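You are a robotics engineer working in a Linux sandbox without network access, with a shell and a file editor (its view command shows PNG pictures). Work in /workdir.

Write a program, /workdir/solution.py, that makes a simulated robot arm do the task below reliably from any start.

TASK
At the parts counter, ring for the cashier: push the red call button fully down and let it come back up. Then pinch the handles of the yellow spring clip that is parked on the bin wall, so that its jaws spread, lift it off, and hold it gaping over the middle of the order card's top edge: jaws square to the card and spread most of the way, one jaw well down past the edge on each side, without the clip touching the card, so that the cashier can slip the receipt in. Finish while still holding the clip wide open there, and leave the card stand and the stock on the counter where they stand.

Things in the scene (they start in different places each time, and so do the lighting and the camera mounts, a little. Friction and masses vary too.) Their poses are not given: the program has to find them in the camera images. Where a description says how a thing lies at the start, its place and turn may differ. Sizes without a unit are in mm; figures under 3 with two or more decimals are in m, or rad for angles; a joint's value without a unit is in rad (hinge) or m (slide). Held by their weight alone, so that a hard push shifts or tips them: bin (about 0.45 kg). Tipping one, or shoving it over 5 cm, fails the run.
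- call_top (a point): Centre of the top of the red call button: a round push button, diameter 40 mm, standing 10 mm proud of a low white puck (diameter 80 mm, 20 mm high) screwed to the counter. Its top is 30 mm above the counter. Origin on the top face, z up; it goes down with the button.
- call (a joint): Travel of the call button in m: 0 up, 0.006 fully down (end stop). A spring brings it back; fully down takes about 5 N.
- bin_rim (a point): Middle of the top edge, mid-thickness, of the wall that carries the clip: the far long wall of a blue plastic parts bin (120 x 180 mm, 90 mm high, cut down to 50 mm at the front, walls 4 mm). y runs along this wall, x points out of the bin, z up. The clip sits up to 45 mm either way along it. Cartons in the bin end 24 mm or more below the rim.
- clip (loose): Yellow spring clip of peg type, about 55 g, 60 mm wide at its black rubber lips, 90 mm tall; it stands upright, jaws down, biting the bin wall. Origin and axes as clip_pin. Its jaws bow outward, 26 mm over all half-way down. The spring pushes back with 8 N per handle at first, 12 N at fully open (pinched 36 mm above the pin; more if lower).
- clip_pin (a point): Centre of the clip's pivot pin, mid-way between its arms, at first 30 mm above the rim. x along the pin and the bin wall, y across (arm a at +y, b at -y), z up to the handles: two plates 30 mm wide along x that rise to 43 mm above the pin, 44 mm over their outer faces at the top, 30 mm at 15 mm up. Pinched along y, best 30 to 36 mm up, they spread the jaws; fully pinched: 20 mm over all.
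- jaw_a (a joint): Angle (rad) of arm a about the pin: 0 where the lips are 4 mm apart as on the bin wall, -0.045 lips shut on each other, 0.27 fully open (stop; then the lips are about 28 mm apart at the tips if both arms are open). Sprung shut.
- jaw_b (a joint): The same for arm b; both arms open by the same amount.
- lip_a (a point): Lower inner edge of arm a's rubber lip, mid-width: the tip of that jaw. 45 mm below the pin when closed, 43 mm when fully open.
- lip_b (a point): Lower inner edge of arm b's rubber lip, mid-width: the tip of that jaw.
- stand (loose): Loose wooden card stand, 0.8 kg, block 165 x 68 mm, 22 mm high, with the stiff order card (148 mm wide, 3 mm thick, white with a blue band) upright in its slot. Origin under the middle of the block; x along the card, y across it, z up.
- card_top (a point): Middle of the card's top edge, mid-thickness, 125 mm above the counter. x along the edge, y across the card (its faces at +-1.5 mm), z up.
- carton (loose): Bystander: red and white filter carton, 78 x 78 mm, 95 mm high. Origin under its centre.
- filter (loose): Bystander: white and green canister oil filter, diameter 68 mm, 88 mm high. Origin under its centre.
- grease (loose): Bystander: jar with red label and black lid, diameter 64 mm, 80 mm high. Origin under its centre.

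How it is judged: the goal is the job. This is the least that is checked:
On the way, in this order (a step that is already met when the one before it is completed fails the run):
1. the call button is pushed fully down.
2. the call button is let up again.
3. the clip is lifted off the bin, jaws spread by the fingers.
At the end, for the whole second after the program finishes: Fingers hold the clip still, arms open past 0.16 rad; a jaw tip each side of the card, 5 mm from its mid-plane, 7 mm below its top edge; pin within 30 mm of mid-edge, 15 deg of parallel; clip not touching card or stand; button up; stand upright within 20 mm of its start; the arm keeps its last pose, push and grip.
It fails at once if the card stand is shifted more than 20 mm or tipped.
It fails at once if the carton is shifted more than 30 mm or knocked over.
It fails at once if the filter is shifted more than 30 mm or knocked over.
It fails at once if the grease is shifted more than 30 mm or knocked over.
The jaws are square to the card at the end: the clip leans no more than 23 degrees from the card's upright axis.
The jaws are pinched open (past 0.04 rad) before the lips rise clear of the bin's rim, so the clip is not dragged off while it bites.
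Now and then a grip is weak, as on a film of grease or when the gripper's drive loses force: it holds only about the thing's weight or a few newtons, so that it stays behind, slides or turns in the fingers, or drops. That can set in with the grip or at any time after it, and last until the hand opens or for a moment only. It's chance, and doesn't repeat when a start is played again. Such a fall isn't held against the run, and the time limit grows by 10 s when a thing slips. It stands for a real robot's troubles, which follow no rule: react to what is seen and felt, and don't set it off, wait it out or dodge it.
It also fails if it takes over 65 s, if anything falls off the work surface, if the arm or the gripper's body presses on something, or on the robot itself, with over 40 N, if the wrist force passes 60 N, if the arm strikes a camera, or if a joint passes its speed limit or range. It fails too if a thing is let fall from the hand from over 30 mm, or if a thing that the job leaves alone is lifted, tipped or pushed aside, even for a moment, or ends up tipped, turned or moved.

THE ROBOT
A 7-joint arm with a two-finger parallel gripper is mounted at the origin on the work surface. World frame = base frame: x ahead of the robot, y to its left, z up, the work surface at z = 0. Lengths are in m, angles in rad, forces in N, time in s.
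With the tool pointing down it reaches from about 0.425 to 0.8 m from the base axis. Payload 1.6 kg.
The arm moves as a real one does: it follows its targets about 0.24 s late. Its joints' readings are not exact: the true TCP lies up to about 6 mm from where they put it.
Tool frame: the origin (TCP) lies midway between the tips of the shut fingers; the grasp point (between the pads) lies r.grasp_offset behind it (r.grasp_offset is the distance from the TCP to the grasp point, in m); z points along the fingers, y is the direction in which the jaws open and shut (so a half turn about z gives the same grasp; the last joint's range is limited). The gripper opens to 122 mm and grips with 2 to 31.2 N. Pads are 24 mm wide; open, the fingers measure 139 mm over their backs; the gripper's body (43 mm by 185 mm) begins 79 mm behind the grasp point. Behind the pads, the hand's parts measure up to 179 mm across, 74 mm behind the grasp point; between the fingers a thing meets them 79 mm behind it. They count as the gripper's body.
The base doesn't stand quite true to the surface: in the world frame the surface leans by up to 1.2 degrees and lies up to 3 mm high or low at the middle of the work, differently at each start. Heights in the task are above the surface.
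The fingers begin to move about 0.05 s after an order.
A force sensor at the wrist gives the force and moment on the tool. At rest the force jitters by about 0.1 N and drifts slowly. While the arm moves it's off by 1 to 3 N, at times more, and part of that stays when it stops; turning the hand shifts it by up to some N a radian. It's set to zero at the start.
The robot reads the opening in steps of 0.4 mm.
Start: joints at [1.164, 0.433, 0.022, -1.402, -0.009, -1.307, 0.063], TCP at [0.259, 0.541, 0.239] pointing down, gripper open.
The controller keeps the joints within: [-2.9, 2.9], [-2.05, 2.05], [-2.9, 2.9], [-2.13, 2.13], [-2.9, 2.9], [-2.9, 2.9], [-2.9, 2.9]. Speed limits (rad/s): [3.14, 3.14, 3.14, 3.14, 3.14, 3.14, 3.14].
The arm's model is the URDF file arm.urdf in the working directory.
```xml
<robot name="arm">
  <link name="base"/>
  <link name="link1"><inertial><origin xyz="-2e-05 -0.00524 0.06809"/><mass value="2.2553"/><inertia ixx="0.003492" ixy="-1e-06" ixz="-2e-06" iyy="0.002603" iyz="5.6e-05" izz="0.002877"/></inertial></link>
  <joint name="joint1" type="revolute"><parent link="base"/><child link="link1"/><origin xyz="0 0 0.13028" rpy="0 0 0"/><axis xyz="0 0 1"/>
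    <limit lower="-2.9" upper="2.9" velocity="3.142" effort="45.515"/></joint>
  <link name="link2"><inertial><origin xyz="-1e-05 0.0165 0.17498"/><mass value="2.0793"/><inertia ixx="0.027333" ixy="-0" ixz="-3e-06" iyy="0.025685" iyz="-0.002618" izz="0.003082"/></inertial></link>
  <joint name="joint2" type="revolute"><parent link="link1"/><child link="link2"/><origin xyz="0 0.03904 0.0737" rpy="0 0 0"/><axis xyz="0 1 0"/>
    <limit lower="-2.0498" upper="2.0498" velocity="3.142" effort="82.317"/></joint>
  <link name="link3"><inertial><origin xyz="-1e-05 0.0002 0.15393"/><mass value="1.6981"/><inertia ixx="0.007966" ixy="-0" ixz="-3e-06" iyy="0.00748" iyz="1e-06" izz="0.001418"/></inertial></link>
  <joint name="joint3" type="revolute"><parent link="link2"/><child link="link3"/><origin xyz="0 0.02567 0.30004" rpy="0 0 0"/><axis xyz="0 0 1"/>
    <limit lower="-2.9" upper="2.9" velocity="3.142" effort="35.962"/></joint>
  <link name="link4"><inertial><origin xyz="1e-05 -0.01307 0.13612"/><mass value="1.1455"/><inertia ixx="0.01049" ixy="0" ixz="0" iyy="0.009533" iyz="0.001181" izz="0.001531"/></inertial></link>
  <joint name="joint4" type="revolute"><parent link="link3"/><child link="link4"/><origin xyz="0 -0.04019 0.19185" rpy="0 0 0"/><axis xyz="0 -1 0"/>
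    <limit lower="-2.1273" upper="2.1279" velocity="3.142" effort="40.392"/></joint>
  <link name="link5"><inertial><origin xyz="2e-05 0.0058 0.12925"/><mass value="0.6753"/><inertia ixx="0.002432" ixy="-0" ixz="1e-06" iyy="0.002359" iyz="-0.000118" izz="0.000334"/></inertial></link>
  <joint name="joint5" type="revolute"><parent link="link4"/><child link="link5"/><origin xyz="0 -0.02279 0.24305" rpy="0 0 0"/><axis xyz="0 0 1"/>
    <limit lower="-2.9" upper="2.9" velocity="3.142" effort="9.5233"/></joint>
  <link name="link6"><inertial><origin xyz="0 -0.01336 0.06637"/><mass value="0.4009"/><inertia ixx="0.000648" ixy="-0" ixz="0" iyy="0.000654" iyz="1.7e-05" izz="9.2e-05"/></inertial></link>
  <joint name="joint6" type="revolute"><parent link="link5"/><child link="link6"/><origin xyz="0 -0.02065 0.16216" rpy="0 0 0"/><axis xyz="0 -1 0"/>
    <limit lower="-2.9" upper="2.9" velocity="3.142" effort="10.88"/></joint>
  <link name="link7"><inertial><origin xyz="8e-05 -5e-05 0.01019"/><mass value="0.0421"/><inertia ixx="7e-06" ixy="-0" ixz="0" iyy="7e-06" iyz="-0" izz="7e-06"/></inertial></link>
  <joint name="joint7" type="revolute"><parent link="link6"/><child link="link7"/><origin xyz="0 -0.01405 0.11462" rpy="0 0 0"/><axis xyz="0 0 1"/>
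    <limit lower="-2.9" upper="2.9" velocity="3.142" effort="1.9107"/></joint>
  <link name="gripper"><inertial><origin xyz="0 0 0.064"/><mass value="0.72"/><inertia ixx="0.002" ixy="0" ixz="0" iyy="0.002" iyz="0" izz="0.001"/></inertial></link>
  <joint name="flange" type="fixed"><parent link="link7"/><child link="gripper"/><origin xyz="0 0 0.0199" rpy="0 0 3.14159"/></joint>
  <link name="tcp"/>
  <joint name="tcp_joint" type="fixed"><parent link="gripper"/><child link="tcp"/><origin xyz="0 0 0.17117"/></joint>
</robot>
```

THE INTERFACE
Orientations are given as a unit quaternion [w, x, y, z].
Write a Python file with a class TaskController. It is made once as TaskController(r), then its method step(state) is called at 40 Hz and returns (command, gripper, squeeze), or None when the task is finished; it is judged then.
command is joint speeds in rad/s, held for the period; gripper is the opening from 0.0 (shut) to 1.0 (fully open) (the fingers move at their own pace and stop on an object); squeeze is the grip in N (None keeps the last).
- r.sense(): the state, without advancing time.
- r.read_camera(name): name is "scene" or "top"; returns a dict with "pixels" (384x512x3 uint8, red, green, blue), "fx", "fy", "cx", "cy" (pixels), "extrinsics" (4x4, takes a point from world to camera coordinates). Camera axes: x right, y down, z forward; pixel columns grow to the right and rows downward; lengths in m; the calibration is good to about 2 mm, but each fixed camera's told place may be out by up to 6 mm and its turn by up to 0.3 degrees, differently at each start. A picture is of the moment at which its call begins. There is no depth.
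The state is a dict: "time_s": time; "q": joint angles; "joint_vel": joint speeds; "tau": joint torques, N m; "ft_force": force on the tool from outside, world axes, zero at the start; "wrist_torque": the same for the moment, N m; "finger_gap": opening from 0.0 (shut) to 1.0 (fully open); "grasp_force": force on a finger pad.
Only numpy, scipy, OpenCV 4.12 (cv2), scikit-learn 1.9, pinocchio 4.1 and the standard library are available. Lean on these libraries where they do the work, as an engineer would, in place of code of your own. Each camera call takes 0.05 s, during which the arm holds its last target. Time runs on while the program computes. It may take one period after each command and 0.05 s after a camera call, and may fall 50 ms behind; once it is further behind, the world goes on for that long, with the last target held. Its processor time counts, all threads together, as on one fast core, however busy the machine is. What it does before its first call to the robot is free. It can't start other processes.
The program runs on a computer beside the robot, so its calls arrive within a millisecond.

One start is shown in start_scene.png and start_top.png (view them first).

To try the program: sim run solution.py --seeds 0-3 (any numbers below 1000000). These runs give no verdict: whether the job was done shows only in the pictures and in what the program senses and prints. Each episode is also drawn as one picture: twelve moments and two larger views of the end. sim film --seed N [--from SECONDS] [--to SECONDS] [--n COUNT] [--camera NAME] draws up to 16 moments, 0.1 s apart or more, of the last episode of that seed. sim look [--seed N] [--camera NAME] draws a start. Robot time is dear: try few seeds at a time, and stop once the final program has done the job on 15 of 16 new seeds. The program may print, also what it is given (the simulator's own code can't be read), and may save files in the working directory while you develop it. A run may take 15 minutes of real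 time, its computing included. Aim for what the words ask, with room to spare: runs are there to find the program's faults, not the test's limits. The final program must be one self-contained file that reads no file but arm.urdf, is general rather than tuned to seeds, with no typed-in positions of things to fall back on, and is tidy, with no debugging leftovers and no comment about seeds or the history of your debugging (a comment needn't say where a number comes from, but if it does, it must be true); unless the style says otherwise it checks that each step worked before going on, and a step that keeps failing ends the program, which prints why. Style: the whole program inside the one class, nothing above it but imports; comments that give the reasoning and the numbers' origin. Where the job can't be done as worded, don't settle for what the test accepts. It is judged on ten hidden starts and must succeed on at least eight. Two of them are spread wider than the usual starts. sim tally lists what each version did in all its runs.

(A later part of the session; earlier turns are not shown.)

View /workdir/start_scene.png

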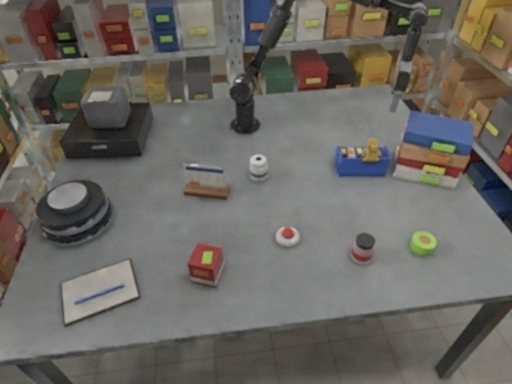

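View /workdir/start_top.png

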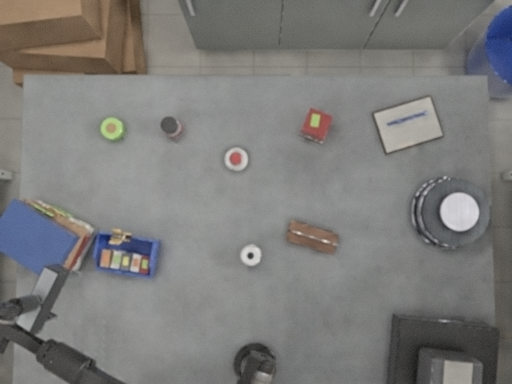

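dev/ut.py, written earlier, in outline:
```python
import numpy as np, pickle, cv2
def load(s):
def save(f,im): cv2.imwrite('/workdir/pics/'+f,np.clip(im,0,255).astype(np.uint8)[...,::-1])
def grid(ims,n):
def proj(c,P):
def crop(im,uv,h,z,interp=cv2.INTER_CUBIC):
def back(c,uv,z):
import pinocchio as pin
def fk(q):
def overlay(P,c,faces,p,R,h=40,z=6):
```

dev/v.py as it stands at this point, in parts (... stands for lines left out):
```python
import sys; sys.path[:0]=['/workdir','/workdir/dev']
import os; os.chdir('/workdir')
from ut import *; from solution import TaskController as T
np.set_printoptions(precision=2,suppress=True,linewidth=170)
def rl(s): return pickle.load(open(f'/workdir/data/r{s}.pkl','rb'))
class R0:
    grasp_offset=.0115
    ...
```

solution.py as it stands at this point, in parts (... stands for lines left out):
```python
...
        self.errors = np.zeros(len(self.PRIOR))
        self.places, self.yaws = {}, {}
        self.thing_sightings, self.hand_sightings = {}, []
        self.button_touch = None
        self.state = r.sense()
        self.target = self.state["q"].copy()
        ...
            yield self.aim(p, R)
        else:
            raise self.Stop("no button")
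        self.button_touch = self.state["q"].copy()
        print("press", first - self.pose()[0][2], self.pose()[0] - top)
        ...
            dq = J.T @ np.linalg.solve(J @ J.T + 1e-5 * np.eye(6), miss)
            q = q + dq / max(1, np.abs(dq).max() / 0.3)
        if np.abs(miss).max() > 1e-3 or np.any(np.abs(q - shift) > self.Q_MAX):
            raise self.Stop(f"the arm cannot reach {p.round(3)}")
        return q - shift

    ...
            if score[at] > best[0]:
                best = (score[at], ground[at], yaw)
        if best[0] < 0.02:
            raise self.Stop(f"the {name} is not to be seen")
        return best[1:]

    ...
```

```bash
cd /workdir; cp solution.py dev/v1.py; cat > solution.py <<'E'
import cv2
import numpy as np
import pinocchio as pin
from scipy.optimize import least_squares
from scipy.spatial import cKDTree


class TaskController:
    """Ring the bell, pinch the clip off the bin, hold it gaping over the card.

    The open jaws leave 9 mm of play each way (tips 14 mm out, 5 mm wanted), but
    cameras and arm together can be out by 20 mm. So shapes of known size, the
    gripper's body among them, are fitted to both pictures, and one least-squares
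    solution for the camera, joint and counter errors brings hand and things
    into the same frame. It is renewed above each thing before touching it.

    The job is a generator that yields one joint target per period. Units are
    m, rad, N and s. Sizes are from the task sheet unless marked as measured.
    """

    class Stop(Exception):
        """The job cannot go on."""

    class Slip(Exception):
        """The clip is not held as it should be."""

    DT = 0.025
    STROKE = 0.122
    Q_MAX = np.array([2.9, 2.05, 2.9, 2.127, 2.9, 2.9, 2.9]) - 0.005
    UP = np.array([0.0, 0.0, 1.0])
    FLIP = np.diag([1.0, -1.0, -1.0])  # tool pointing down, its x unchanged
    WRIST = 0.306       # TCP to joint 6, from the URDF
    TRAVEL_Z = 0.24     # a carried clip hangs 71 mm lower: 44 mm over the card
    FINGERTIP = 0.004   # measured: the button is met this much before the TCP gets there
    SQUEEZE = 28.0      # over twice the 12 N that opens the clip fully
    READY = 0.075       # opening that passes the 44 mm handles with 15 mm a side
    PINCH = 0.035       # grasp point above the pin: the sheet's best is 30 to 36 mm
    OPEN, SHUT = 0.27, -0.045  # jaw angles
    # Pin above the card's edge at the end. The tips are then 23 mm past the edge;
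    # the hub is about 14 mm clear of it (measured by touch).
    PIN_OVER_CARD = 0.02

    CAMERAS = ("top", "scene")
    # Hue and its spread in degrees, and full saturation; read off the pictures.
    HUES = {"red": (0, 18, 0.16), "brown": (33, 22, 0.09),
            "yellow": (74, 25, 0.13), "blue": (-108, 35, 0.14)}
    # A fit is recorded as the pixel of one point amid the edges that it rests on.
    HAND_MARK = np.array([0.0, 0.0, -0.145])
    MARK_HEIGHT = {"button": 0.026, "bin": 0.05, "stand": 0.08}
    # Expected size of the errors, about half the sheet's limits: turn and shift of
    # each camera, 7 joint offsets, then the counter's height and two slopes.
    PRIOR = np.r_[[0.003] * 3, [0.0035] * 3, [0.003] * 3, [0.0035] * 3,
                  [0.003] * 7, 0.002, 0.01, 0.01]
    JOINTS, COUNTER = slice(12, 19), slice(19, 22)

    def __init__(self, r):
        cv2.setNumThreads(1)
        self.r = r
        self.model = pin.buildModelFromUrdf("arm.urdf")
        self.data = self.model.createData()
        self.tcp = self.model.getFrameId("tcp")
        self.errors = np.zeros(len(self.PRIOR))
        self.first = {}            # the first pictures, with the cameras as told
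        self.other_yellow = {}     # pixels that are yellow without being the clip
        self.places, self.yaws = {}, {}
        self.thing_sightings, self.hand_sightings = {}, []
        self.button_touch = None   # joint readings with the button on its stop
        self.obstacles = None
        self.grip = None           # the clip's pose in the tool frame
        self.held_gap = None       # finger gap to watch while the clip is held
        self.opening = self.STROKE
        self.slack = np.zeros(7)   # reading minus target at rest: play in the gears
        self.state = r.sense()
        self.target = self.state["q"].copy()
        self.job = self.run()

    def step(self, state):
        self.state = state
        try:
            # The fingers shut if the clip falls out, and its spring parts them if
            # the drive weakens. 3 mm more gap is 0.035 rad less on each jaw.
            if self.held_gap is not None and abs(self.gap() - self.held_gap) > 0.003:
                q = self.job.throw(self.Slip(f"the finger gap went to {1000 * self.gap():.0f} mm"))
            else:
                q = next(self.job)
        except StopIteration:
            return None
        except self.Stop as why:
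            print("Stopped:", why)
            return None
        speed = np.clip((q - self.target) / self.DT, -2.2, 2.2)  # 70 % of the limit
        self.target = self.target + speed * self.DT
        return speed, self.opening / self.STROKE, self.SQUEEZE

    # ------------------------------------------------------------------ the job

    def run(self):
        # A short swing away from the counter's middle clears the top camera's view.
        yield from self.swing(self.target + [0.25, 0, 0, 0, 0, 0, 0])
        yield from self.wait(0.3)
        along = self.survey()
        yield from self.ring()
        for attempt in range(6):
            try:
                if attempt == 0:
                    yield from self.take_from_bin(along)
                elif self.grip is None:
                    lie, clip = yield from self.find_clip()
                    if lie == "flat":
                        yield from self.stand_up(clip)
                        continue
                    yield from self.pinch(clip, lie)
                yield from self.present()
                print("Done: the clip is held open over the card.")
                return
            except self.Slip as what:
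                print(f"Slip at {self.state['time_s']:.1f} s: {what}.")
                yield from self.recover()
        raise self.Stop("the clip could not be kept in the fingers")

    def ring(self):
        self.opening = 0.0
        R = self.button_attitude()
        for _ in range(3):
            yield from self.travel(self.thing("button", 0.19), R)
            yield from self.sight_hand()
            p = self.thing("button", 0.03 + self.FINGERTIP + 0.009)
            yield from self.move(p, R)
            yield from self.settle(p, R, 0.003)
            zero = yield from self.mean_force()
            met = None
            # The spring starts at 1.5 N (measured) and ends at 5 N: 10 N is the stop.
            for _ in range(160):
                push = self.state["ft_force"][2] - zero[2]
                if push < 1.0:
                    met = None
                elif met is None:
                    met = self.pose()[0][2]
                if push > 10 or p[2] < self.thing("button", 0.012)[2]:
                    break
                p = p - self.UP * self.DT * (0.01 if met is None else 0.006)
                yield self.aim(p, R)
            bottom, touch = self.pose()[0], self.state["q"].copy()
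            # Only the button gives 6 mm before it stops, and then follows the
            # finger back up: half-way up it still pushes with about 3 N.
            pressed = push > 10 and 0.004 < met - bottom[2] < 0.012
            yield from self.wait(0.15)
            yield from self.move(bottom + 0.003 * self.UP, R)
            yield from self.wait(0.2)
            follows = (yield from self.mean_force())[2] - zero[2] > 0.8
            yield from self.move(np.r_[bottom[:2], self.TRAVEL_Z], R)
            if pressed and follows:
                self.button_touch = touch
                return
        raise self.Stop("the button was not felt to go down and come back")

    def button_attitude(self):
        """Turn the 185 mm body, which comes down to 115 mm, clear of card and clip."""
        button = self.thing("button", 0)
        bearing = np.arctan2(button[1], button[0])
        tall = np.array([perch.act(np.array([x, y, 0])) for perch in self.perches().values()
                         for x in np.linspace(-0.075, 0.075, 16) for y in (-0.02, 0.02)])

        def merit(turn):
            local = np.abs((tall - button) @ self.rot_z(bearing + turn))[:, :2]
            room = np.linalg.norm(np.maximum(local - [0.0215, 0.0925], 0), axis=1).min()
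            # At about 0.9 rad the wrist hides little of it from the top camera.
            return min(room, 0.05) - 0.005 * abs(turn - 0.9)

        turn = max(np.linspace(-np.pi / 2, np.pi / 2, 25), key=merit)
        # Straight down, the arm reaches no nearer than 0.425 m: lean in for less.
        lean = max(0.0, 0.44 - np.hypot(*button[:2])) / self.WRIST
        return self.rot_z(bearing) @ pin.exp3(np.array([0, lean, 0])) @ self.rot_z(turn) @ self.FLIP

    def take_from_bin(self, along):
        def clip():
            return self.perches()["bin"] * pin.SE3(np.eye(3), np.array([along, 0, 0.03]))

        self.opening = self.READY
        p, R = self.nearest(self.pinch_poses(clip(), 0.0), "the clip")
        yield from self.travel(p + 0.05 * self.UP, R)
        yield from self.sight_hand()
        yield from self.pinch(clip(), "bin")

    def pinch_poses(self, clip, tilt):
        """Both ways round of holding the handles, the tool turned by tilt about the jaws' axis."""
        point = clip.act(self.PINCH * self.UP)
        return self.grasp_poses(point, clip.rotation @ pin.exp3(np.array([0, tilt, 0])) @ self.FLIP)

    def grasp_poses(self, point, R):
        p = point + self.r.grasp_offset * R[:, 2]
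        # Keep the lowest corner of the 24 mm wide fingers 3 mm off the counter.
        low = self.height(p) + self.FINGERTIP * R[2, 2] - 0.012 * abs(R[2, 0])
        p = p + max(0.0, 0.003 - low) * self.UP
        return [(p, R), (p, R @ self.rot_z(np.pi))]

    def pinch(self, clip, lie):
        if lie == "edge":
            # The handles point sideways, so the tool leans over them; the card is
            # then reached with the tool leaning by what is left of the quarter turn.
            side = np.sign(clip.rotation[2, 0])
            p, R = self.first_clear([self.pinch_poses(clip, side * np.radians(a))
                                     for a in (45, 40, 50, 55, 60)], "the clip's handles")
        else:
            p, R = self.nearest(self.pinch_poses(clip, 0.0), "the clip")
        yield from self.close_on(p, R, clip)
        # The handles' top edges, which the pads hold, swing 4 mm further from the pin.
        self.grip = self.grip * pin.SE3(np.eye(3), -0.004 * self.UP)
        self.grip.translation[1] = 0
        if not self.pinched():
            raise self.Slip(f"the pinch ended at a gap of {1000 * self.gap():.0f} mm, not 20")
        self.held_gap = self.gap()
        # Gently, since the gears' play jerks the hand sideways at a brisk start.
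        yield from self.move(p + 0.05 * self.UP, R, speed=0.06)
        yield from self.rest()
        if self.clip_has_moved():
            raise self.Slip("the clip did not come up with the hand")

    def close_on(self, p, R, clip):
        self.opening = self.READY
        yield from self.travel(p + 0.05 * self.UP, R)
        yield from self.rest()
        if (yield from self.move(p, R, speed=0.08, feel=5.0)):
            raise self.Slip("the fingers met something on the way down")
        yield from self.settle(p, R, 0.0015)
        here, turned = self.pose()
        self.grip = pin.SE3(turned, here).actInv(clip)
        # A third of the fingers' own pace, so that the first pad does not knock the clip.
        for self.opening in np.linspace(0.06, 0.0, 40):
            yield self.target
        yield from self.wait(0.15)

    def pinched(self):
        """Fully open is 20 mm over the handles; 23 mm still leaves 0.23 rad."""
        return 0.017 < self.gap() < 0.023 and self.state["grasp_force"] > 8

    def hand_poses(self, clip):
        """Tool poses that put the held clip at the given pose, either way round."""
        tools = [clip * pin.SE3(self.rot_z(a), np.zeros(3)) * self.grip.inverse() for a in (0, np.pi)]
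        return [(tool.translation.copy(), tool.rotation.copy()) for tool in tools]

    def over(self, perch, height):
        return self.nearest(self.hand_poses(perch * pin.SE3(np.eye(3), height * self.UP)), "the card")

    def present(self):
        slides = 0
        for _ in range(4):
            # Tips 17 mm above the edge while the last sighting is taken.
            yield from self.travel(*self.over(self.perches()["card"], 0.06))
            yield from self.sight_hand()
            if self.clip_has_moved():
                slides += 1
            if slides > 1:
                raise self.Slip("the clip keeps sliding")
            yield from self.settle(*self.over(self.perches()["card"], 0.06), 0.0015)
            zero = yield from self.mean_force()
            p, R = self.over(self.perches()["card"], self.PIN_OVER_CARD)
            # A slow descent disturbs the force by up to 1 N (measured).
            if (yield from self.move(p, R, speed=0.04, feel=2.5)):
                continue
            yield from self.settle(p, R, 0.0015)
            touching = np.linalg.norm((yield from self.mean_force()) - zero) > 1.3
            if self.clip_has_moved():
                slides += 1
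            elif not touching:
                return
        raise self.Stop("the clip keeps touching the card")

    # ----------------------------------------------------------- after a slip

    def recover(self):
        """Keep a grip that has come back; else leave the clip where it can be pinched anew."""
        was_gap = self.held_gap is not None and abs(self.gap() - self.held_gap) > 0.003
        self.held_gap = None
        yield from self.rest()
        if self.grip is not None and self.gap() > 0.015:
            if was_gap and self.pinched():
                self.held_gap = self.gap()
                return
            here, R = self.pose()
            clip = pin.SE3(R, here) * self.grip
            for perch in self.perches().values():
                x, y, z = perch.actInv(clip.translation)
                if abs(x) < 0.065 and abs(y) < 0.008 and (z < 0.04 or self.pinched()):
                    if z > 0.03:
                        seat = perch * pin.SE3(np.eye(3), np.array([x, 0, 0]))
                        yield from self.move(*self.over(seat, 0.028), speed=0.06, feel=3.0)
                        yield from self.rest()
                    break
            else:
                yield from self.set_down()
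        yield from self.let_go()

    def let_go(self):
        self.held_gap = self.grip = None
        # Slowly, so that the clip's spring shuts the jaws without a jump.
        for self.opening in np.arange(self.gap() - 0.004, self.READY, 0.0012).clip(0):
            yield self.target
        self.opening = self.READY
        yield from self.wait(0.2)
        p, R = self.aimed_pose()
        yield from self.move(p + 0.05 * self.UP, R, speed=0.12)

    def stand_up(self, clip):
        """A flat clip has one handle on the counter, where no finger fits under it.

        It does stand on its lips (tried), so take it by its sides, just below the
        pin, and give it the 80 degrees it lacks, shared between pick and place.
        """
        point = clip.act(-0.008 * self.UP)
        upward = np.sign(clip.rotation[2, 1])
        across = clip.rotation @ self.rot_z(np.pi / 2) @ self.FLIP
        p, R = self.first_clear(
            [self.grasp_poses(point, pin.exp3(-upward * np.radians(a) * clip.rotation[:, 0]) @ across)
             for a in (40, 35, 45, 30, 50, 55, 60, 25)], "the fallen clip")
        yield from self.close_on(p, R, clip)
        self.grip.translation[1] = 0
        if not 0.025 < self.gap() < 0.065:  # it is 30 to 60 mm wide
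            raise self.Slip("the fallen clip was missed")
        self.held_gap = self.gap()
        yield from self.set_down()
        yield from self.let_go()

    def set_down(self):
        """Stand the held clip on its lips at the nearest free place on the counter."""
        spots = np.mgrid[0.3:0.75:0.04, -0.5:0.5:0.04].reshape(2, -1).T
        radius = np.linalg.norm(spots, axis=1)
        room = cKDTree(self.obstacle_points()[:, :2]).query(spots)[0]
        spots = spots[(radius > 0.48) & (radius < 0.72) & (room > 0.08)]
        spots = spots[np.argsort(np.linalg.norm(spots - self.pose()[0][:2], axis=1))]
        # The lips are 45 mm below the pin; start 15 mm higher and feel for the counter.
        p, R = self.first_clear(
            ([pose for yaw in np.arange(6) * np.pi / 6 for pose in self.hand_poses(
                pin.SE3(self.upright(yaw), self.on_counter(xy, 0.045, self.errors)))] for xy in spots[:40]),
            "a free place on the counter")
        yield from self.travel(p + 0.015 * self.UP, R)
        yield from self.rest()
        yield from self.move(p - 0.012 * self.UP, R, speed=0.015, feel=1.8)
        yield from self.rest()

    def find_clip(self):
        """Swing the arm aside and tell how and where the clip lies."""
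        bearing = self.target[0]
        for side in (1, -1) if bearing > 0 else (-1, 1):
            aside = np.clip(bearing + 0.65 * side, -1.0, 1.4)
            yield from self.travel(self.rot_z(aside) @ [0.5, 0, self.TRAVEL_Z], self.rot_z(aside) @ self.FLIP)
            yield from self.wait(0.3)
            views = [self.clip_view(self.view(c), c) for c in self.CAMERAS]
            lie, clip, overlap = self.identify(views)
            if overlap > 0.5:
                return lie, clip
        raise self.Stop("the clip is hidden, or lies where it cannot be taken")

    def identify(self, views):
        # The largest patch of new yellow from above gives a ray; the other camera, its depth.
        (top, _, _), (scene, _, _) = views
        above, aside = (cv2.GaussianBlur(yellow * keep, (0, 0), 5) for _, yellow, keep in views)
        points = np.mgrid[0.2:0.95:0.004, -0.65:0.65:0.004, 0.02:0.03].reshape(3, -1).T
        spot = points[self.sample(top, above, points).argmax()]
        ray = np.linalg.inv(top["extrinsics"])[:3, 3] - spot

        def at(height):
            return spot + ray / ray[2] * (height - self.height(spot))

        line = np.array([at(h) for h in np.arange(0.01, 0.17, 0.005)])
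        centre = line[(self.sample(scene, aside, line) + 1e-3 * np.linspace(1, 0, len(line))).argmax()]
        level = np.array([[0.003, 0, 0, 0, 0, 0], [0, 0.003, 0, 0, 0, 0], [0, 0, 0, 0, 0, 0.07]])
        # Ways of resting on the counter, with the pin's height, from the shut clip's outline.
        rests = {"standing": ([0, 0, 0], 0.045), "flat": ([np.radians(79.7), 0, 0], 0.016),
                 "edge": ([0, np.radians(101), 0], 0.023)}
        found = []
        for lie, (turn, height) in rests.items():
            R = pin.exp3(np.array(turn, float))
            # The yellow's middle is about 5 mm below the pin.
            starts = [pin.SE3(self.upright(yaw) @ R, at(height) + 0.005 * (self.upright(yaw) @ R)[:, 2] * [1, 1, 0])
                      for yaw in np.arange(24) * np.pi / 12]
            found.append((lie, *self.match(views, centre, self.clip_faces(self.SHUT), starts, level)))
        for lie, perch in self.perches().items():
            if np.linalg.norm(perch.translation - at(0.125)) < 0.1:
                starts = [perch * pin.SE3(pin.exp3(np.array([0, lean, 0])), np.array([x, 0, z]))
                          for x in np.arange(-0.07, 0.071, 0.01) for z in (0.012, 0.03) for lean in (-0.3, 0, 0.3)]
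                found.append((lie, *self.match(views, centre, self.clip_faces(0.0), starts,
                                               self.plane_moves(perch.rotation), 1.0)))
        lie, clip, overlap, _ = min(found, key=lambda f: f[3])
        return lie, clip, overlap

    def obstacle_points(self):
        """Points, 8 mm apart, that look unlike the counter to both cameras, plus the card."""
        if self.obstacles is None:
            grid = np.mgrid[0.1:1.05:0.008, -0.8:0.8:0.008, 0.016:0.1:0.016].reshape(3, -1).T
            grid[:, 2] -= self.height(grid * [1, 1, 0])
            for c in self.CAMERAS:
                cam = self.corrected(c, self.errors)
                light = cam["image"].mean(2)
                shade = light / cv2.medianBlur(light.astype(np.uint8), 91).clip(1)
                odd = (np.hypot(*self.chroma(cam)) > 0.045) | (shade > 1.2) | (shade < 0.7)
                odd = cv2.morphologyEx(odd.astype(np.uint8), cv2.MORPH_CLOSE, np.ones((9, 9), np.uint8))
                grid = grid[self.sample(cam, odd, grid) > 0]
            card = self.perches()["card"]
            sheet = np.mgrid[-0.074:0.075:0.008, 0:1, -0.1:0.001:0.01].reshape(3, -1).T
            self.obstacles = np.vstack([grid, sheet @ card.rotation.T + card.translation])
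        return self.obstacles

    def first_clear(self, choices, what):
        """The nearest reachable pose in the first group of poses that leaves the hand room."""
        points = self.obstacle_points()
        # Middles and half sizes of the open fingers, the body and the wrist.
        boxes = [([0, 0, -0.043], [0.012, self.READY / 2 + 0.009, 0.047]),
                 ([0, 0, -0.13], [0.022, 0.093, 0.045]), ([0, 0, -0.25], [0.03, 0.03, 0.08])]

        def clear(p, R):
            local = (points - p) @ R
            if any((np.abs(local - middle) < np.add(half, 0.006)).all(1).any() for middle, half in boxes):
                return False
            if self.joints_for(p, R) is None:
                return False
            # The wrist motor, 54 mm thick, sticks out 90 mm along joint 6.
            motor = self.data.oMi[6].act(np.array([0, 0.075, 0]))
            return self.height(motor) > 0.06 and np.linalg.norm(points - motor, axis=1).min() > 0.06

        for poses in choices:
            poses = [pose for pose in poses if clear(*pose)]
            if poses:
                return self.nearest(poses, what)
        raise self.Stop(f"the hand has no room at {what}")

    # ------------------------------------------------------------------- motion

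    @staticmethod
    def rot_z(angle):
        return pin.rpy.rpyToMatrix(0.0, 0.0, float(angle))

    def gap(self):
        return self.state["finger_gap"] * self.STROKE

    def forward(self, q):
        pin.framesForwardKinematics(self.model, self.data, q)
        frame = self.data.oMf[self.tcp]
        return frame.translation.copy(), frame.rotation.copy()

    def pose(self):
        return self.forward(self.state["q"] + self.errors[self.JOINTS])

    def aimed_pose(self):
        return self.forward(self.target + self.slack + self.errors[self.JOINTS])

    def inverse(self, p, R, start):
        """Joint target for a pose, or None. Joint 3 stays put, which keeps the elbow up."""
        shift = self.slack + self.errors[self.JOINTS]
        q = start + shift
        for _ in range(40):
            p0, R0 = self.forward(q)
            miss = np.r_[p - p0, pin.log3(R @ R0.T)]
            if np.abs(miss).max() < 1e-5:
                return q - shift if np.all(np.abs(q - shift) < self.Q_MAX) else None
            J = pin.computeFrameJacobian(self.model, self.data, q, self.tcp, pin.LOCAL_WORLD_ALIGNED)
            J[:, 2] = 0
            dq = J.T @ np.linalg.solve(J @ J.T + 1e-5 * np.eye(6), miss)
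            q = q + dq / max(1, np.abs(dq).max() / 0.3)
        return None

    def aim(self, p, R):
        q = self.inverse(p, R, self.target)
        if q is None:
            raise self.Stop(f"the arm cannot reach {p.round(3)}")
        return q

    def raised(self, p, R):
        """The point over p where the wrist is at travel height, however the tool leans."""
        return np.r_[p[:2], max(p[2], self.TRAVEL_Z + self.WRIST * (1 + R[2, 2]))]

    def joints_for(self, p, R):
        """Joint target at travel height over a pose, or None if either is out of reach."""
        wrist = p - self.WRIST * R[:, 2]
        bearing = np.arctan2(wrist[1], wrist[0])
        turn = (bearing - np.arctan2(R[1, 1], R[0, 1]) + np.pi / 2) % (2 * np.pi) - np.pi
        # The start posture, swung round, is the first guess.
        q = self.inverse(self.raised(p, R), R, np.array([bearing, 0.43, self.target[2], -1.4, 0, -1.3, turn]))
        # Keep off the last joint's limit, and off the straight wrist, where joints 5 and 7 race.
        if q is None or abs(q[6]) > 2.7 or q[5] > -0.25:
            return None
        low = self.inverse(p, R, q)
        return None if low is None or low[5] > -0.25 else q

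    def nearest(self, poses, what):
        joints = [self.joints_for(*pose) for pose in poses]
        ways = [np.inf if q is None else np.linalg.norm(q - self.target) for q in joints]
        if min(ways) == np.inf:
            raise self.Stop(f"the arm cannot reach {what}")
        return poses[np.argmin(ways)]

    def wait(self, seconds):
        for _ in range(round(seconds / self.DT)):
            yield self.target

    def mean_force(self):
        samples = []
        for _ in range(6):
            yield self.target
            samples.append(self.state["ft_force"])
        return np.mean(samples, 0)

    def blend(self, seconds):
        """Minimum-jerk progress from 0 to 1, one value a period."""
        u = np.linspace(0, 1, int(seconds / self.DT) + 2)[1:]
        return u ** 3 * (10 - 15 * u + 6 * u * u)

    def move(self, p, R, speed=0.3, feel=np.inf):
        """Move in a line. Stop and return True if the force changes by more than feel."""
        p0, R0 = self.aimed_pose()
        turn, zero, felt = pin.log3(R @ R0.T), self.state["ft_force"], np.zeros(3)
        for s in self.blend(0.35 + max(np.linalg.norm(p - p0) / speed, np.linalg.norm(turn))):
            yield self.aim(p0 + s * (p - p0), pin.exp3(s * turn) @ R0)
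            felt += 0.5 * (self.state["ft_force"] - zero - felt)
            if np.linalg.norm(felt) > feel:
                yield self.state["q"] - self.slack  # take back the target's lead on the arm
                return True
        return False

    def swing(self, q):
        q0 = self.target
        for s in self.blend(0.5 + np.max(np.abs(q - q0) / [0.8, 0.8, 0.8, 0.8, 1, 1, 1.1])):
            yield q0 + s * (q - q0)

    def travel(self, p, R):
        """Up, across and down; or straight there, if it is all but on the same vertical."""
        p0, R0 = self.aimed_pose()
        if np.linalg.norm((p - p0)[:2]) < 0.012 and np.linalg.norm(pin.log3(R @ R0.T)) < 0.2:
            if np.linalg.norm(p - p0) > 0.001:
                yield from self.move(p, R, speed=0.06)
            return
        q = self.joints_for(p, R)
        if q is None:
            raise self.Stop(f"the arm cannot reach {p.round(3)}")
        if self.raised(p0, R0)[2] > p0[2] + 0.01:
            yield from self.move(self.raised(p0, R0), R0, speed=0.25)
        yield from self.swing(q)
        if self.raised(p, R)[2] > p[2] + 0.001:
            yield from self.move(p, R, speed=0.25)

    def rest(self):
        """Wait out the 0.24 s lag and the drift in the gears' play, and note that play."""
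        yield from self.wait(0.25)
        trail = []
        for _ in range(40):
            trail.append(self.pose()[0])
            if len(trail) > 5 and np.linalg.norm(trail[-1] - trail[-6]) < 0.0003:
                break
            yield self.target
        self.slack = self.state["q"] - self.target

    def settle(self, p, R, tolerance):
        yield from self.rest()
        for _ in range(3):
            if np.linalg.norm(self.pose()[0] - p) < tolerance:
                break
            yield from self.move(p, R, speed=0.02)
            yield from self.rest()

    # -------------------------------------------------------------- calibration

    def upright(self, yaw):
        _, sx, sy = self.errors[self.COUNTER]
        return pin.exp3(np.array([sy, -sx, 0.0])) @ self.rot_z(yaw)

    def on_counter(self, xy, height, errors):
        z, sx, sy = errors[self.COUNTER]  # z is the height at x = 0.55, amid the arm's reach
        return np.r_[xy, z + sx * (xy[0] - 0.55) + sy * xy[1]] + height * np.array([-sx, -sy, 1])

    def height(self, p):
        z, sx, sy = self.errors[self.COUNTER]
        return p @ [-sx, -sy, 1] - z + 0.55 * sx

    def thing(self, name, height):
        return self.on_counter(self.places[name], height, self.errors)

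    def perches(self):
        """Middles of the two edges the clip can bite, with x along the edge and z up."""
        wall = self.thing("bin", 0.09) + 0.058 * self.upright(self.yaws["bin"])[:, 0]
        return {"bin": pin.SE3(self.upright(self.yaws["bin"] + np.pi / 2), wall),
                "card": pin.SE3(self.upright(self.yaws["stand"]), self.thing("stand", 0.125))}

    def corrected(self, c, errors):
        e = errors[6 * self.CAMERAS.index(c):]
        change = pin.SE3(pin.exp3(e[:3]), e[3:6]).homogeneous
        return dict(self.first[c], extrinsics=change @ self.first[c]["extrinsics"])

    def calibrate(self):
        """Solve for the errors and the things' places from all that was seen and felt."""
        names, n = list(self.places), len(self.PRIOR)

        def unpack(x):
            return x[:n] * self.PRIOR, dict(zip(names, 0.01 * x[n:].reshape(-1, 2)))

        def tempered(miss):
            """Cauchy loss: a fit spoilt by something in the way counts for little."""
            square = miss @ miss / 4 + 1e-12
            return miss * np.sqrt(np.log1p(square) / square)

        def residuals(x):
            errors, places = unpack(x)
            cams = {c: self.corrected(c, errors) for c in self.CAMERAS}
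            out = [x[:n]]
            # Fits are taken as good to 0.4 pixel, and the touch to 1 mm.
            for (name, c), uv in self.thing_sightings.items():
                mark = self.on_counter(places[name], self.MARK_HEIGHT[name], errors)
                miss = (self.project(cams[c], mark) - uv) / 0.4
                out.append(miss if c == "top" else tempered(miss))
            for c, q, uv in self.hand_sightings:
                p, R = self.forward(q + errors[self.JOINTS])
                out.append(tempered((self.project(cams[c], p + R @ self.HAND_MARK) - uv) / 0.4))
            if self.button_touch is not None:
                z = self.forward(self.button_touch + errors[self.JOINTS])[0][2] - self.FINGERTIP
                out.append([(z - self.on_counter(places["button"], 0.024, errors)[2]) / 0.001])
            return np.concatenate(out)

        start = np.r_[self.errors / self.PRIOR, np.ravel([self.places[k] for k in names]) / 0.01]
        self.errors, self.places = unpack(least_squares(residuals, start, method="lm", ftol=1e-4).x)

    # ---------------------------------------------------------------- sightings

    def survey(self):
        """Find button, stand and bin; return the clip's place along the bin's wall."""
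        self.first = {c: self.look(c, 3) for c in self.CAMERAS}

        def within(x, y, a, b):
            return (abs(x) < a) & (abs(y) < b)

        # Each plan gives where a colour should be and where it should not.
        def disc(x, y):
            d = np.hypot(x, y)
            return d < 0.02, (d > 0.027) & (d < 0.05)

        def block(x, y):
            return within(x, y, 0.0825, 0.034), within(x, y, 0.1, 0.052) & ~within(x, y, 0.0825, 0.034)

        def tray(x, y):  # cartons fill the bin's front half
            around = within(x, y, 0.08, 0.11) & ~within(x, y, 0.065, 0.095)
            return (within(x, y, 0.06, 0.09) & ~within(x + 0.023, y, 0.027, 0.08),
                    around | within(x + 0.023, y, 0.022, 0.075))

        def far_wall(x, y):  # the clip tells the bin from other blue things
            return within(x - 0.058, y, 0.025, 0.07), within(x - 0.11, y, 0.01, 0.07)

        # The least scores are under half of the lowest seen for the right thing.
        xy, _ = self.search("button", [("red", 0.03, disc)], [0], 0.35)
        self.places["button"] = xy
        p = np.r_[xy, self.MARK_HEIGHT["button"]]
        for c, cam in self.first.items():
            across = np.c_[0.003 * cam["extrinsics"][:2, :3], np.zeros((2, 3))]
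            starts = [pin.SE3(np.eye(3), p + np.array([a, b]) @ across[:, :3])
                      for a in range(-6, 7, 2) for b in range(-6, 7, 2)]
            view = (cam, self.colour(cam, "red"), np.ones(cam["image"].shape[:2], np.float32))
            button, overlap, _ = self.match([view], p, self.button_faces(), starts, across, half=14)
            if c == "top" or overlap > 0.7:  # from the side, the stock may hide it
                self.thing_sightings["button", c] = self.project(cam, button.translation)

        turns = np.radians(np.arange(-90, 90, 6))  # the clip's wall is the far one
        self.locate("stand", "brown", self.stand_faces(),
                    *self.search("card stand", [("brown", 0.02, block)], turns, 0.18))
        self.locate("bin", "blue", self.bin_faces(),
                    *self.search("bin", [("blue", 0.06, tray), ("yellow", 0.12, far_wall)], turns, 0.015))
        self.calibrate()

        wall = self.perches()["bin"]
        cams = {c: self.corrected(c, self.errors) for c in self.CAMERAS}
        views = [(cam, self.colour(cam, "yellow"), np.ones(cam["image"].shape[:2], np.float32))
                 for cam in cams.values()]
        starts = [wall * pin.SE3(np.eye(3), np.array([x, 0, 0.03])) for x in np.arange(-0.06, 0.061, 0.005)]
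        clip, overlap, _ = self.match(views, wall.act(0.03 * self.UP), self.clip_faces(0.0), starts,
                                      self.plane_moves(wall.rotation)[:1])
        if overlap < 0.25:
            raise self.Stop("there is no clip on the bin's wall")
        for (c, cam), (_, yellow, _) in zip(cams.items(), views):
            own = self.outline(cam, self.clip_faces(0.0), clip.translation, clip.rotation, 7)
            self.other_yellow[c] = cv2.dilate(((yellow > 0.3) & ~own).astype(np.uint8), np.ones((3, 3))) > 0
        return wall.actInv(clip.translation)[0]

    def search(self, name, parts, yaws, least):
        """Best place and turn for coloured plans, in the top picture laid out on a 5 mm grid."""
        cam, cell = self.first["top"], 0.005
        ground = np.moveaxis(np.mgrid[0.15:1.05:cell, -1:1:cell], 0, -1)
        radius = np.linalg.norm(ground, axis=2)
        patch = np.moveaxis(np.mgrid[-26:27, -26:27] * cell, 0, -1)
        maps = [self.sample(cam, self.colour(cam, colour), np.dstack([ground, np.full(radius.shape, z)]))
                for colour, z, _ in parts]
        best = (least, None, None)
        for yaw in yaws:
            x, y = np.moveaxis(patch @ self.rot_z(yaw)[:2, :2], 2, 0)
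            score = (radius > 0.3) & (radius < 0.9)  # the arm's reach, and 0.1 m over
            for seen, (_, _, plan) in zip(maps, parts):
                inside, outside = plan(x, y)
                kernel = inside / inside.sum() - outside / outside.sum()
                score = score * np.maximum(cv2.filter2D(seen, -1, kernel.astype(np.float32)), 0)
            at = np.unravel_index(score.argmax(), score.shape)
            if score[at] > best[0]:
                best = (score[at], ground[at], yaw)
        if best[1] is None:
            raise self.Stop(f"the {name} is not to be seen")
        return best[1:]

    def locate(self, name, colour, faces, xy, yaw):
        mark = self.MARK_HEIGHT[name] * self.UP
        faces = [(corners - mark, label) for corners, label in faces]
        p, R = np.r_[xy, 0] + mark, self.rot_z(yaw)
        for c, cam in self.first.items():
            # The thing's own colour, which shadows do not change, is a fourth channel.
            image = np.dstack([cam["image"], 100 * self.colour(cam, colour)])
            hidden = cv2.dilate((self.colour(cam, "yellow") > 0.4).astype(np.uint8), np.ones((7, 7))) > 0
            for reach in (9, 3):  # again once the turn is right
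                p, R = self.fit(cam, image, faces, p, R, reach, hidden & (name == "bin"), turn=True)
            self.thing_sightings[name, c] = self.project(cam, p)
            if c == "top":
                self.places[name], self.yaws[name] = p[:2], np.arctan2(R[1, 0], R[0, 0])

    def sight_hand(self):
        yield from self.rest()
        shots = [(c, self.r.sense()["q"], self.view(c)) for c in self.CAMERAS]
        # Before the first sighting the hand may be 7 pixels from where it is expected.
        reaches = (3, 1.5) if self.hand_sightings else (7.5, 1.5)
        for c, q, cam in shots:
            true_q = q + self.errors[self.JOINTS]
            p, R = self.forward(true_q)
            found = p
            for reach in reaches:
                found, _ = self.fit(cam, cam["image"], self.hand_faces(), found, R, reach,
                                    self.arm_mask(cam, true_q, found - p), behind=self.first[c]["image"])
            self.hand_sightings.append((c, q, self.project(cam, found + R @ self.HAND_MARK)))
        self.calibrate()

    def clip_view(self, cam, c, hidden=False):
        return cam, self.colour(cam, "yellow"), (~(self.other_yellow[c] | hidden)).astype(np.float32)

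    def see_held_clip(self):
        """The clip's pose in the tool frame as the scene camera sees it, and how well it matches."""
        p, R = self.pose()
        tool, cam = pin.SE3(R, p), self.view("scene")
        fingers = [face for y in (-0.019, 0.01) for face in self.box((-0.012, y, -0.09), (0.012, y + 0.009, 0.003))]
        view = self.clip_view(cam, "scene", self.outline(cam, fingers + self.hand_faces(), p, R, 3))
        clip, pad = tool * self.grip, p - self.r.grasp_offset * R[:, 2]
        # Between flat pads it can only slide and turn in their plane; its weight pulls it down.
        starts = []
        for angle in np.radians(np.arange(-30, 31, 15)):
            turn = pin.exp3(angle * R[:, 1])
            starts += [pin.SE3(turn @ clip.rotation, pad + turn @ (clip.translation - pad) - drop * self.UP)
                       for drop in (0, 0.006, 0.012, 0.018)]
        seen, overlap, _ = self.match([view], clip.translation, self.clip_faces(self.OPEN), starts,
                                      self.plane_moves(clip.rotation), 1.0, expected=clip)
        return tool.actInv(seen), overlap

    def clip_has_moved(self):
        """Look at the held clip; if it has slid or turned, go by its new pose."""
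        seen, overlap = self.see_held_clip()
        change = self.grip.actInv(seen)
        print("held", change.translation * 1e3, np.degrees(pin.log3(change.rotation)[1]).round(1), round(overlap, 2))
        if overlap < 0.3:
            raise self.Slip("the clip is not seen under the fingers")
        if np.linalg.norm(change.translation) < 0.005 and np.linalg.norm(pin.log3(change.rotation)) < 0.17:
            return False
        self.grip = seen
        return True

    # ------------------------------------------------------------------- shapes
    # A shape is a list of (corners, label), drawn in order; faces with the same
    # label share a colour. Corners run anticlockwise as seen from outside.

    @staticmethod
    def box(lo, hi, labels=(1,) * 6):
        """Faces in the order -x, +x, -y, +y, -z, +z."""
        faces = []
        for k, label in enumerate(labels):
            axis, high = divmod(k, 2)
            i, j = (axis + 1) % 3, (axis + 2) % 3
            corners = np.full((4, 3), float(hi[axis] if high else lo[axis]))
            corners[:, i] = lo[i], hi[i], hi[i], lo[i]
            corners[:, j] = lo[j], lo[j], hi[j], hi[j]
            faces.append((corners if high else corners[::-1], label))
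        return faces

    @staticmethod
    def loft(rings):
        faces = [(rings[0][::-1], 1), (rings[-1], 1)]
        for a, b in zip(rings, rings[1:]):
            faces += [(np.array([a[i - 1], a[i], b[i], b[i - 1]]), 1) for i in range(len(a))]
        return faces

    def button_faces(self):
        t = np.linspace(0, 2 * np.pi, 16, endpoint=False)
        return self.loft([np.c_[0.02 * np.cos(t), 0.02 * np.sin(t), 0 * t + z - self.MARK_HEIGHT["button"]]
                          for z in (0.021, 0.03)])

    def stand_faces(self):
        """Block, card, and the card's blue band, which is measured from pictures."""
        return (self.box((-0.0825, -0.034, 0), (0.0825, 0.034, 0.022), (1, 1, 2, 2, 2, 3))
                + self.box((-0.074, -0.0015, 0.022), (0.074, 0.0015, 0.125), (4, 4, 5, 5, 5, 6))
                + self.box((-0.068, -0.0016, 0.101), (0.068, 0.0016, 0.117), (7, 7, 7, 7))[2:])

    def bin_faces(self):
        """From the inside out. The cartons and the side walls' slope and lip are judged from pictures."""
        def side(y):
            return np.c_[[0.06, 0.06, -0.02, -0.06, -0.06], np.full(5, y), [0, 0.09, 0.09, 0.05, 0]]

        def rim(y0, y1):
            return [(np.array([side(y0)[i], side(y1)[i], side(y1)[i + 1], side(y0)[i + 1]]), 5) for i in (1, 2)]

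        floor = self.box((-0.06, -0.09, 0), (0.06, 0.09, 0.003))[5]
        front = self.box((-0.06, -0.09, 0), (-0.056, 0.09, 0.05), (6, 2, 6, 6, 6, 5))
        back = self.box((0.056, -0.09, 0), (0.06, 0.09, 0.09), (2, 6, 6, 6, 6, 5))
        return ([floor, front[1], back[0], (side(0.086), 3), (side(-0.086)[::-1], 3)]
                + self.box((-0.054, -0.08, 0), (0, 0.08, 0.06), (1, 1, 1, 1, 1, 4))
                + [front[0], back[1], (side(-0.09), 7), (side(0.09)[::-1], 7), front[5], back[5]]
                + rim(0.086, 0.093) + rim(-0.093, -0.086))

    SECTIONS = [(-41, 10, 5, 30), (-32, 11, 5, 30), (-31, 11, 4, 21), (-22, 13, 4, 21),
                (0, 9, 9, 20), (15, 15, 4, 15), (43, 22, 4, 15)]

    def clip_faces(self, jaw):
        """The yellow parts. An arm's sections, in mm, from the sheet and from pictures."""
        arm = self.loft([np.array([[-w, y - t, z], [w, y - t, z], [w, y, z], [-w, y, z]]) / 1000
                         for z, y, t, w in self.SECTIONS])
        swing = pin.exp3(np.array([jaw, 0.0, 0.0]))
        return [(corners @ (self.rot_z(a) @ swing).T, 1) for a in (0, np.pi) for corners, _ in arm]

    def hand_faces(self):
        """The gripper's body, with a 3 mm chamfer round its top; measured from pictures."""
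        w, l, chamfer = 0.0215, 0.0915, 0.003
        faces = self.box((-w, -l, chamfer - 0.17), (w, l, -0.096), (1, 1, 2, 2, 3, 3))
        outer = faces[4][0]
        inner = outer * [1 - chamfer / w, 1 - chamfer / l, 1] - chamfer * self.UP
        faces[4] = (inner, 3)
        return faces + [(np.array([outer[i - 1], outer[i], inner[i], inner[i - 1]]), 4 + i) for i in range(4)]

    def arm_mask(self, cam, q, shift):
        """Pixels hidden by the last link, wrist motor and forearm; sizes measured from pictures."""
        self.forward(q)
        j5, j6, j7 = (self.data.oMi[k] for k in (5, 6, 7))
        _, y, z = np.eye(3)
        mask, t = np.zeros(cam["image"].shape[:2], np.uint8), np.linspace(0, 2 * np.pi, 12)
        for a, b, radius in [(j7.act(0.02 * z), j7.act(-0.135 * z), 0.022),
                             (j6.act(-0.02 * y), j6.act(0.09 * y), 0.027),
                             (j6.act(0.028 * y), j5.translation, 0.017)]:
            ring = radius * np.c_[np.cos(t), np.sin(t)] @ np.linalg.svd([b - a])[2][1:]
            uv = self.project(cam, np.vstack([a + ring, b + ring]) + shift)
            cv2.fillConvexPoly(mask, cv2.convexHull(uv.round().astype(np.int32)), 1)
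        return cv2.dilate(mask, np.ones((5, 5), np.uint8)) > 0

    # ----------------------------------------------------------------- pictures

    def look(self, c, frames=1):
        shots = [self.r.read_camera(c) for _ in range(frames)]
        return dict(shots[0], image=np.mean([s["pixels"] for s in shots], 0, dtype=np.float32))

    def view(self, c):
        return dict(self.corrected(c, self.errors), image=self.look(c)["image"])

    @staticmethod
    def project(cam, points):
        E = cam["extrinsics"]
        local = points @ E[:3, :3].T + E[:3, 3]
        return local[..., :2] / local[..., 2:] * [cam["fx"], cam["fy"]] + [cam["cx"], cam["cy"]]

    def sample(self, cam, image, points):
        """The image's values at the points; 0 outside it."""
        uv = (self.project(cam, points).round().astype(int) + 1).clip(0, np.add(image.shape[::-1], 1))
        return np.pad(image, 1)[uv[..., 1], uv[..., 0]]

    @staticmethod
    def chroma(cam):
        """Colour without brightness. The counter, which fills the middle, is taken as grey."""
        grey = np.median(cam["image"][120:280:4, 130:380:4].reshape(-1, 3), 0)
        r, g, b = np.moveaxis(cam["image"] * (grey.mean() / grey), 2, 0)
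        total = r + g + b + 30  # the 30 quiets the noise in dark pixels
        return (r - g) / total, (g - b) / total

    def colour(self, cam, name):
        """How much each pixel is of the named colour, from 0 to 1."""
        x, y = self.chroma(cam)
        hue, spread, full = self.HUES[name]
        off = ((np.degrees(np.arctan2(y, x)) - hue + 180) % 360 - 180) / spread
        return np.minimum(np.hypot(x, y) / full, 1) * np.exp(-np.square(off * off))

    def paint(self, cam, faces, p, R, corner, size):
        """Each label's share of each pixel in a window: drawn 4 times finer, blurred like the lens."""
        labels = np.zeros((4 * size[1], 4 * size[0]), np.uint8)
        uv = self.project(cam, np.vstack([corners for corners, _ in faces]) @ R.T + p)
        uv = np.round(((uv - corner + 0.5) * 4 - 0.5) * 16).astype(np.int32)
        at = 0
        for corners, label in faces:
            polygon, at = uv[at:at + len(corners)], at + len(corners)
            if cv2.contourArea(polygon, True) < 0:  # it faces the camera
                cv2.fillConvexPoly(labels, polygon, label, cv2.LINE_8, 4)
        cover = np.dstack([cv2.resize(cv2.compare(labels, k + 1, cv2.CMP_EQ), size, interpolation=cv2.INTER_AREA)
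                           for k in range(max(label for _, label in faces))])
        return np.atleast_3d(cv2.GaussianBlur(cover.astype(np.float32) / 255, (0, 0), 0.8))

    def outline(self, cam, faces, p, R, grow):
        cover = self.paint(cam, [(corners, 1) for corners, _ in faces], p, R, 0, cam["image"].shape[1::-1])
        return cv2.dilate((cover[..., 0] > 0.4).astype(np.uint8), np.ones((grow, grow))) > 0

    @staticmethod
    def descend(misfit, x, keep, scale, pull=0.0):
        """Gauss-Newton, discounting pixels that miss by more than scale. A unit of x is about a pixel."""
        weight, nudges = keep, 0.3 * np.eye(len(x))
        for _ in range(10):
            weight = keep / np.sqrt(1 + (misfit(x, weight) ** 2).mean(1) / scale ** 2)
            r, *nudged = [(misfit(x + d, weight) * weight[:, None]).ravel() for d in (0, *nudges, *-nudges)]
            J = np.subtract(nudged[:len(x)], nudged[len(x):]) / 0.6
            dx = -np.linalg.solve(J @ J.T + (pull + 1e-6) * np.eye(len(x)), J @ r + pull * x)
            x = x + np.clip(dx, -1.5, 1.5)
            if np.abs(dx).max() < 0.02:
                break
        return x

    def fit(self, cam, image, faces, p, R, reach, hidden, turn=False, behind=None):
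        """Shift a shape across the picture, up to reach pixels, until its edges match.

        The faces' colours are solved for at each trial, and smooth shading is
        filtered out, so the lighting need not be known.
        """
        corners = np.vstack([c for c, _ in faces])
        uv = self.project(cam, corners @ R.T + p)
        lo = np.clip(uv.min(0) - reach - 8, 0, np.subtract(image.shape[1::-1], 8)).astype(int)
        hi = np.clip(uv.max(0) + reach + 9, 8, image.shape[1::-1]).astype(int)
        window, size = np.s_[lo[1]:hi[1], lo[0]:hi[0]], tuple(hi - lo)
        keep = (~hidden[window]).ravel().astype(np.float32)
        E = cam["extrinsics"]
        pixel = (E[2, :3] @ p + E[2, 3]) / cam["fx"]
        scale = 8.0  # grey levels: four times the pictures' noise

        def pose(x):
            return p + pixel * x[:2] @ E[:2, :3], self.rot_z(x[2:].sum() * pixel / np.abs(corners).max()) @ R

        def edges(a):
            return (a - cv2.GaussianBlur(a, (0, 0), 2.5)).reshape(len(keep), -1)

        def misfit(x, weight):
            cover, seen = self.paint(cam, faces, *pose(x), lo, size), image[window]
            if behind is not None:
                seen = seen - behind[window] * (1 - cover.sum(2, keepdims=True))
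            A, y = edges(cover), edges(seen)
            weighted = A.T * weight ** 2
            return y - A @ np.linalg.solve(weighted @ A + 0.01 * np.eye(A.shape[1]), weighted @ y)

        steps = np.arange(-reach, reach + 0.1, 1.5)
        start = min((np.array([a, b, 0.0][:2 + turn]) for a in steps for b in steps),
                    key=lambda x: keep @ np.log1p((misfit(x, keep) ** 2).mean(1) / scale ** 2))
        return pose(self.descend(misfit, start, keep, scale))

    @staticmethod
    def plane_moves(R):
        """Slides along x and z and the turn about y, each worth about a pixel on the clip."""
        none = np.zeros(3)
        return np.array([np.r_[0.003 * R[:, 0], none], np.r_[0.003 * R[:, 2], none], np.r_[none, 0.07 * R[:, 1]]])

    def match(self, views, centre, faces, starts, moves, pull=0.0, expected=None, half=36):
        """Match a one-coloured shape's outline to (camera, colour, usable pixels) views.

        The best of the starting poses is refined by the given moves (rows of shift
        and turn). Returns the pose, the share of it found coloured, and the cost.
        """
        size, corners, seen, keep = (2 * half, 2 * half), [], [], []
        for cam, colour, usable in views:
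            corners.append(self.project(cam, centre).round() - half)
            middle = tuple(corners[-1] + half - 0.5)
            seen.append(cv2.getRectSubPix(colour, size, middle).ravel())
            keep.append(cv2.getRectSubPix(usable, size, middle).ravel())
        seen, keep, scale = np.concatenate(seen), np.concatenate(keep), 0.4

        def cover(pose):
            return np.concatenate([self.paint(view[0], faces, pose.translation, pose.rotation, corner, size).ravel()
                                   for view, corner in zip(views, corners)])

        def cost(pose):
            total = scale ** 2 * keep @ np.log1p(((seen - 0.9 * cover(pose)) / scale) ** 2)
            if expected is not None:
                away = np.r_[pose.translation - expected.translation, pin.log3(pose.rotation @ expected.rotation.T)]
                total += 0.1 * np.sum(np.linalg.lstsq(moves.T, away, rcond=None)[0] ** 2)
            return total

        start = min(starts, key=cost)

        def moved(x):
            twist = x @ moves
            return pin.SE3(pin.exp3(twist[3:]) @ start.rotation, start.translation + twist[:3])

        pose = moved(self.descend(lambda x, _: (seen - 0.9 * cover(moved(x)))[:, None],
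                                  np.zeros(len(moves)), keep, scale, pull))
        shown = cover(pose) * keep
        return pose, shown @ np.minimum(seen / 0.6, 1) / max(shown.sum(), 1), cost(pose)
E
cat > dev/v.py <<'E'
import sys; sys.path[:0]=['/workdir','/workdir/dev']
import os; os.chdir('/workdir')
from ut import *; from solution import TaskController as T
np.set_printoptions(precision=2,suppress=True,linewidth=170)
def rl(s): return pickle.load(open(f'/workdir/data/r{s}.pkl','rb'))
class R0:
    grasp_offset=.0115
    def __init__(s): s.queue=[]; s.st=dict(q=np.zeros(7))
    def sense(s): return s.queue[0][1] if s.queue else s.st
    def read_camera(s,n):
        x=s.queue.pop(0); assert x[0]==n; return x[2]
def cam(t,shot): return dict(t.corrected(shot[0],t.errors),image=shot[2]['pixels'].astype(np.float32))
def surveyed(d):
    t=T(R0()); t.r.queue=list(d['shots'][:6]); t.along=t.survey(); return t
def hand(t,a,b):
    t.r.queue=[a,b]; t.state=a[1]; t.rest=lambda:iter(())
    list(t.sight_hand())
E
cat > dev/t10.py <<'E'
from v import *
from multiprocessing import Pool
import time
def f(s):
    d=rl(s);t0=time.time();t=surveyed(d);o=[f'{s} survey {time.time()-t0:.1f} along {t.along:.4f} {d["along"]:.4f} {len(t.thing_sightings)}'];S=d['shots'];ims=[]
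    hand(t,S[6],S[7]);t.button_touch=d['button_touch']
    for i in (8,12): hand(t,S[i],S[i+1])
    if s>=8:
        L=d['log'];T0=S[15][1]['time_s'];card=t.perches()['card']
        P=np.array([card.actInv((lambda p,R:p+R[:,2]*.06)(*t.forward(l[0]['q']+t.errors[12:19]))) for l in L if T0<l[0]['time_s']<T0+12])
        o.append(f'  probe centre {(P[:,1].max()+P[:,1].min())*500:.1f} span {np.ptp(P[:,1])*1e3:.1f}')
    for i in (11,13,15):
        t.state=S[i][1];t.r.queue=[S[i]];t.grip=pin.SE3(t.FLIP,np.array([0,0,.0275]))
        t0=time.time();seen,ov=t.see_held_clip();ch=t.grip.actInv(seen)
        o.append(f'  {ch.translation*1e3} {np.degrees(pin.log3(ch.rotation)[1]):.1f} {ov:.2f} {time.time()-t0:.2f}')
    return '\n'.join(o)
if __name__=='__main__':
    with Pool(4) as P: print('\n'.join(P.map(f,range(13))))
E
cd dev; OMP_NUM_THREADS=1 python t10.py
```

```text
0 survey 2.4 along 0.0200 0.0200 6
  [ 0.43  0.   -1.  ] -1.5 0.95 0.03
  [-0.06 -0.    0.7 ] -0.3 0.96 0.03
  [-0.12  0.   -0.27] -0.5 0.94 0.03
1 survey 2.5 along -0.0184 -0.0160 6
  [-0.05  0.   -0.06] -1.8 0.96 0.03
  [-0.27  0.    0.53] -0.5 0.94 0.03
  [-0.05  0.   -4.71] -0.1 0.89 0.03
2 survey 2.4 along -0.0076 -0.0070 6
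  [-0.17 -0.   -1.29] 0.1 0.95 0.04
  [-0.29  0.    0.89] -0.3 0.92 0.04
  [-0.77  0.   -0.1 ] -0.7 0.93 0.04
3 survey 2.3 along 0.0222 0.0220 6
  [ 1.47 -0.   -0.41] 0.7 0.92 0.03
  [ 1.56 -0.    2.68] -1.3 0.86 0.04
  [ 0.59 -0.    2.14] -1.8 0.85 0.04
4 survey 3.1 along 0.0445 0.0430 6
  [-0.07 -0.   -0.21] -2.1 0.94 0.04
  [-0.8   0.   -0.27] 1.8 0.94 0.04
  [-0.42  0.   -0.55] 0.7 0.92 0.03
5 survey 2.5 along 0.0389 0.0390 6
  [-0.94 -0.04 -4.11] -0.6 0.90 0.04
  [ 0.59 -0.   -0.58] -1.0 0.87 0.03
  [ 10.45   0.11 -10.62] -15.3 0.86 0.04
6 survey 2.4 along 0.0266 0.0270 6
  [-0.32  0.01 -5.8 ] -0.1 0.95 0.04
  [-0.96  0.   -0.07] -0.0 0.94 0.04
  [-0.32  0.    0.18] -0.1 0.95 0.04
7 survey 2.6 along -0.0003 0.0000 6
  [-0.43  0.   -0.28] 0.2 0.95 0.04
  [-1.67  0.    0.93] 0.1 0.91 0.04
  [-1.23  0.   -0.01] 0.6 0.92 0.03
8 survey 2.5 along 0.0293 0.0310 6
  probe centre -2.4 span 22.9
  [-1.55 -0.    0.12] 1.8 0.91 0.04
  [-1.69  0.    1.28] 1.0 0.90 0.04
  [-0.89  0.    1.03] 0.9 0.87 0.04
9 survey 2.3 along 0.0252 0.0250 6
  probe centre 2.6 span 22.6
  [-0.67  0.   -0.52] -1.0 0.94 0.03
  [ 0.76 -0.    1.05] 0.9 0.77 0.04
  [-0.42  0.    0.89] 0.5 0.76 0.04
10 survey 2.5 along 0.0303 0.0300 6
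  probe centre 0.4 span 23.0
  [-0.55  0.   -1.46] 0.2 0.94 0.03
  [-0.24 -0.    0.26] -0.0 0.94 0.03
  [-0.12 -0.   -1.23] -0.2 0.94 0.03
11 survey 2.4 along -0.0347 -0.0330 6
  probe centre 0.9 span 21.0
  [ 0.7   0.   -0.99] 0.1 0.95 0.03
  [1.76 0.   0.64] -0.7 0.93 0.03
  [ 2.35  0.   -1.21] -0.3 0.94 0.04
12 survey 2.3 along -0.0064 -0.0070 6
  probe centre -0.1 span 20.9
  [-1.19  0.   -0.02] 1.2 0.89 0.03
  [-0.8   0.    0.73] 0.1 0.79 0.04
  [-0.26 -0.   -0.04] 0.3 0.84 0.03
```

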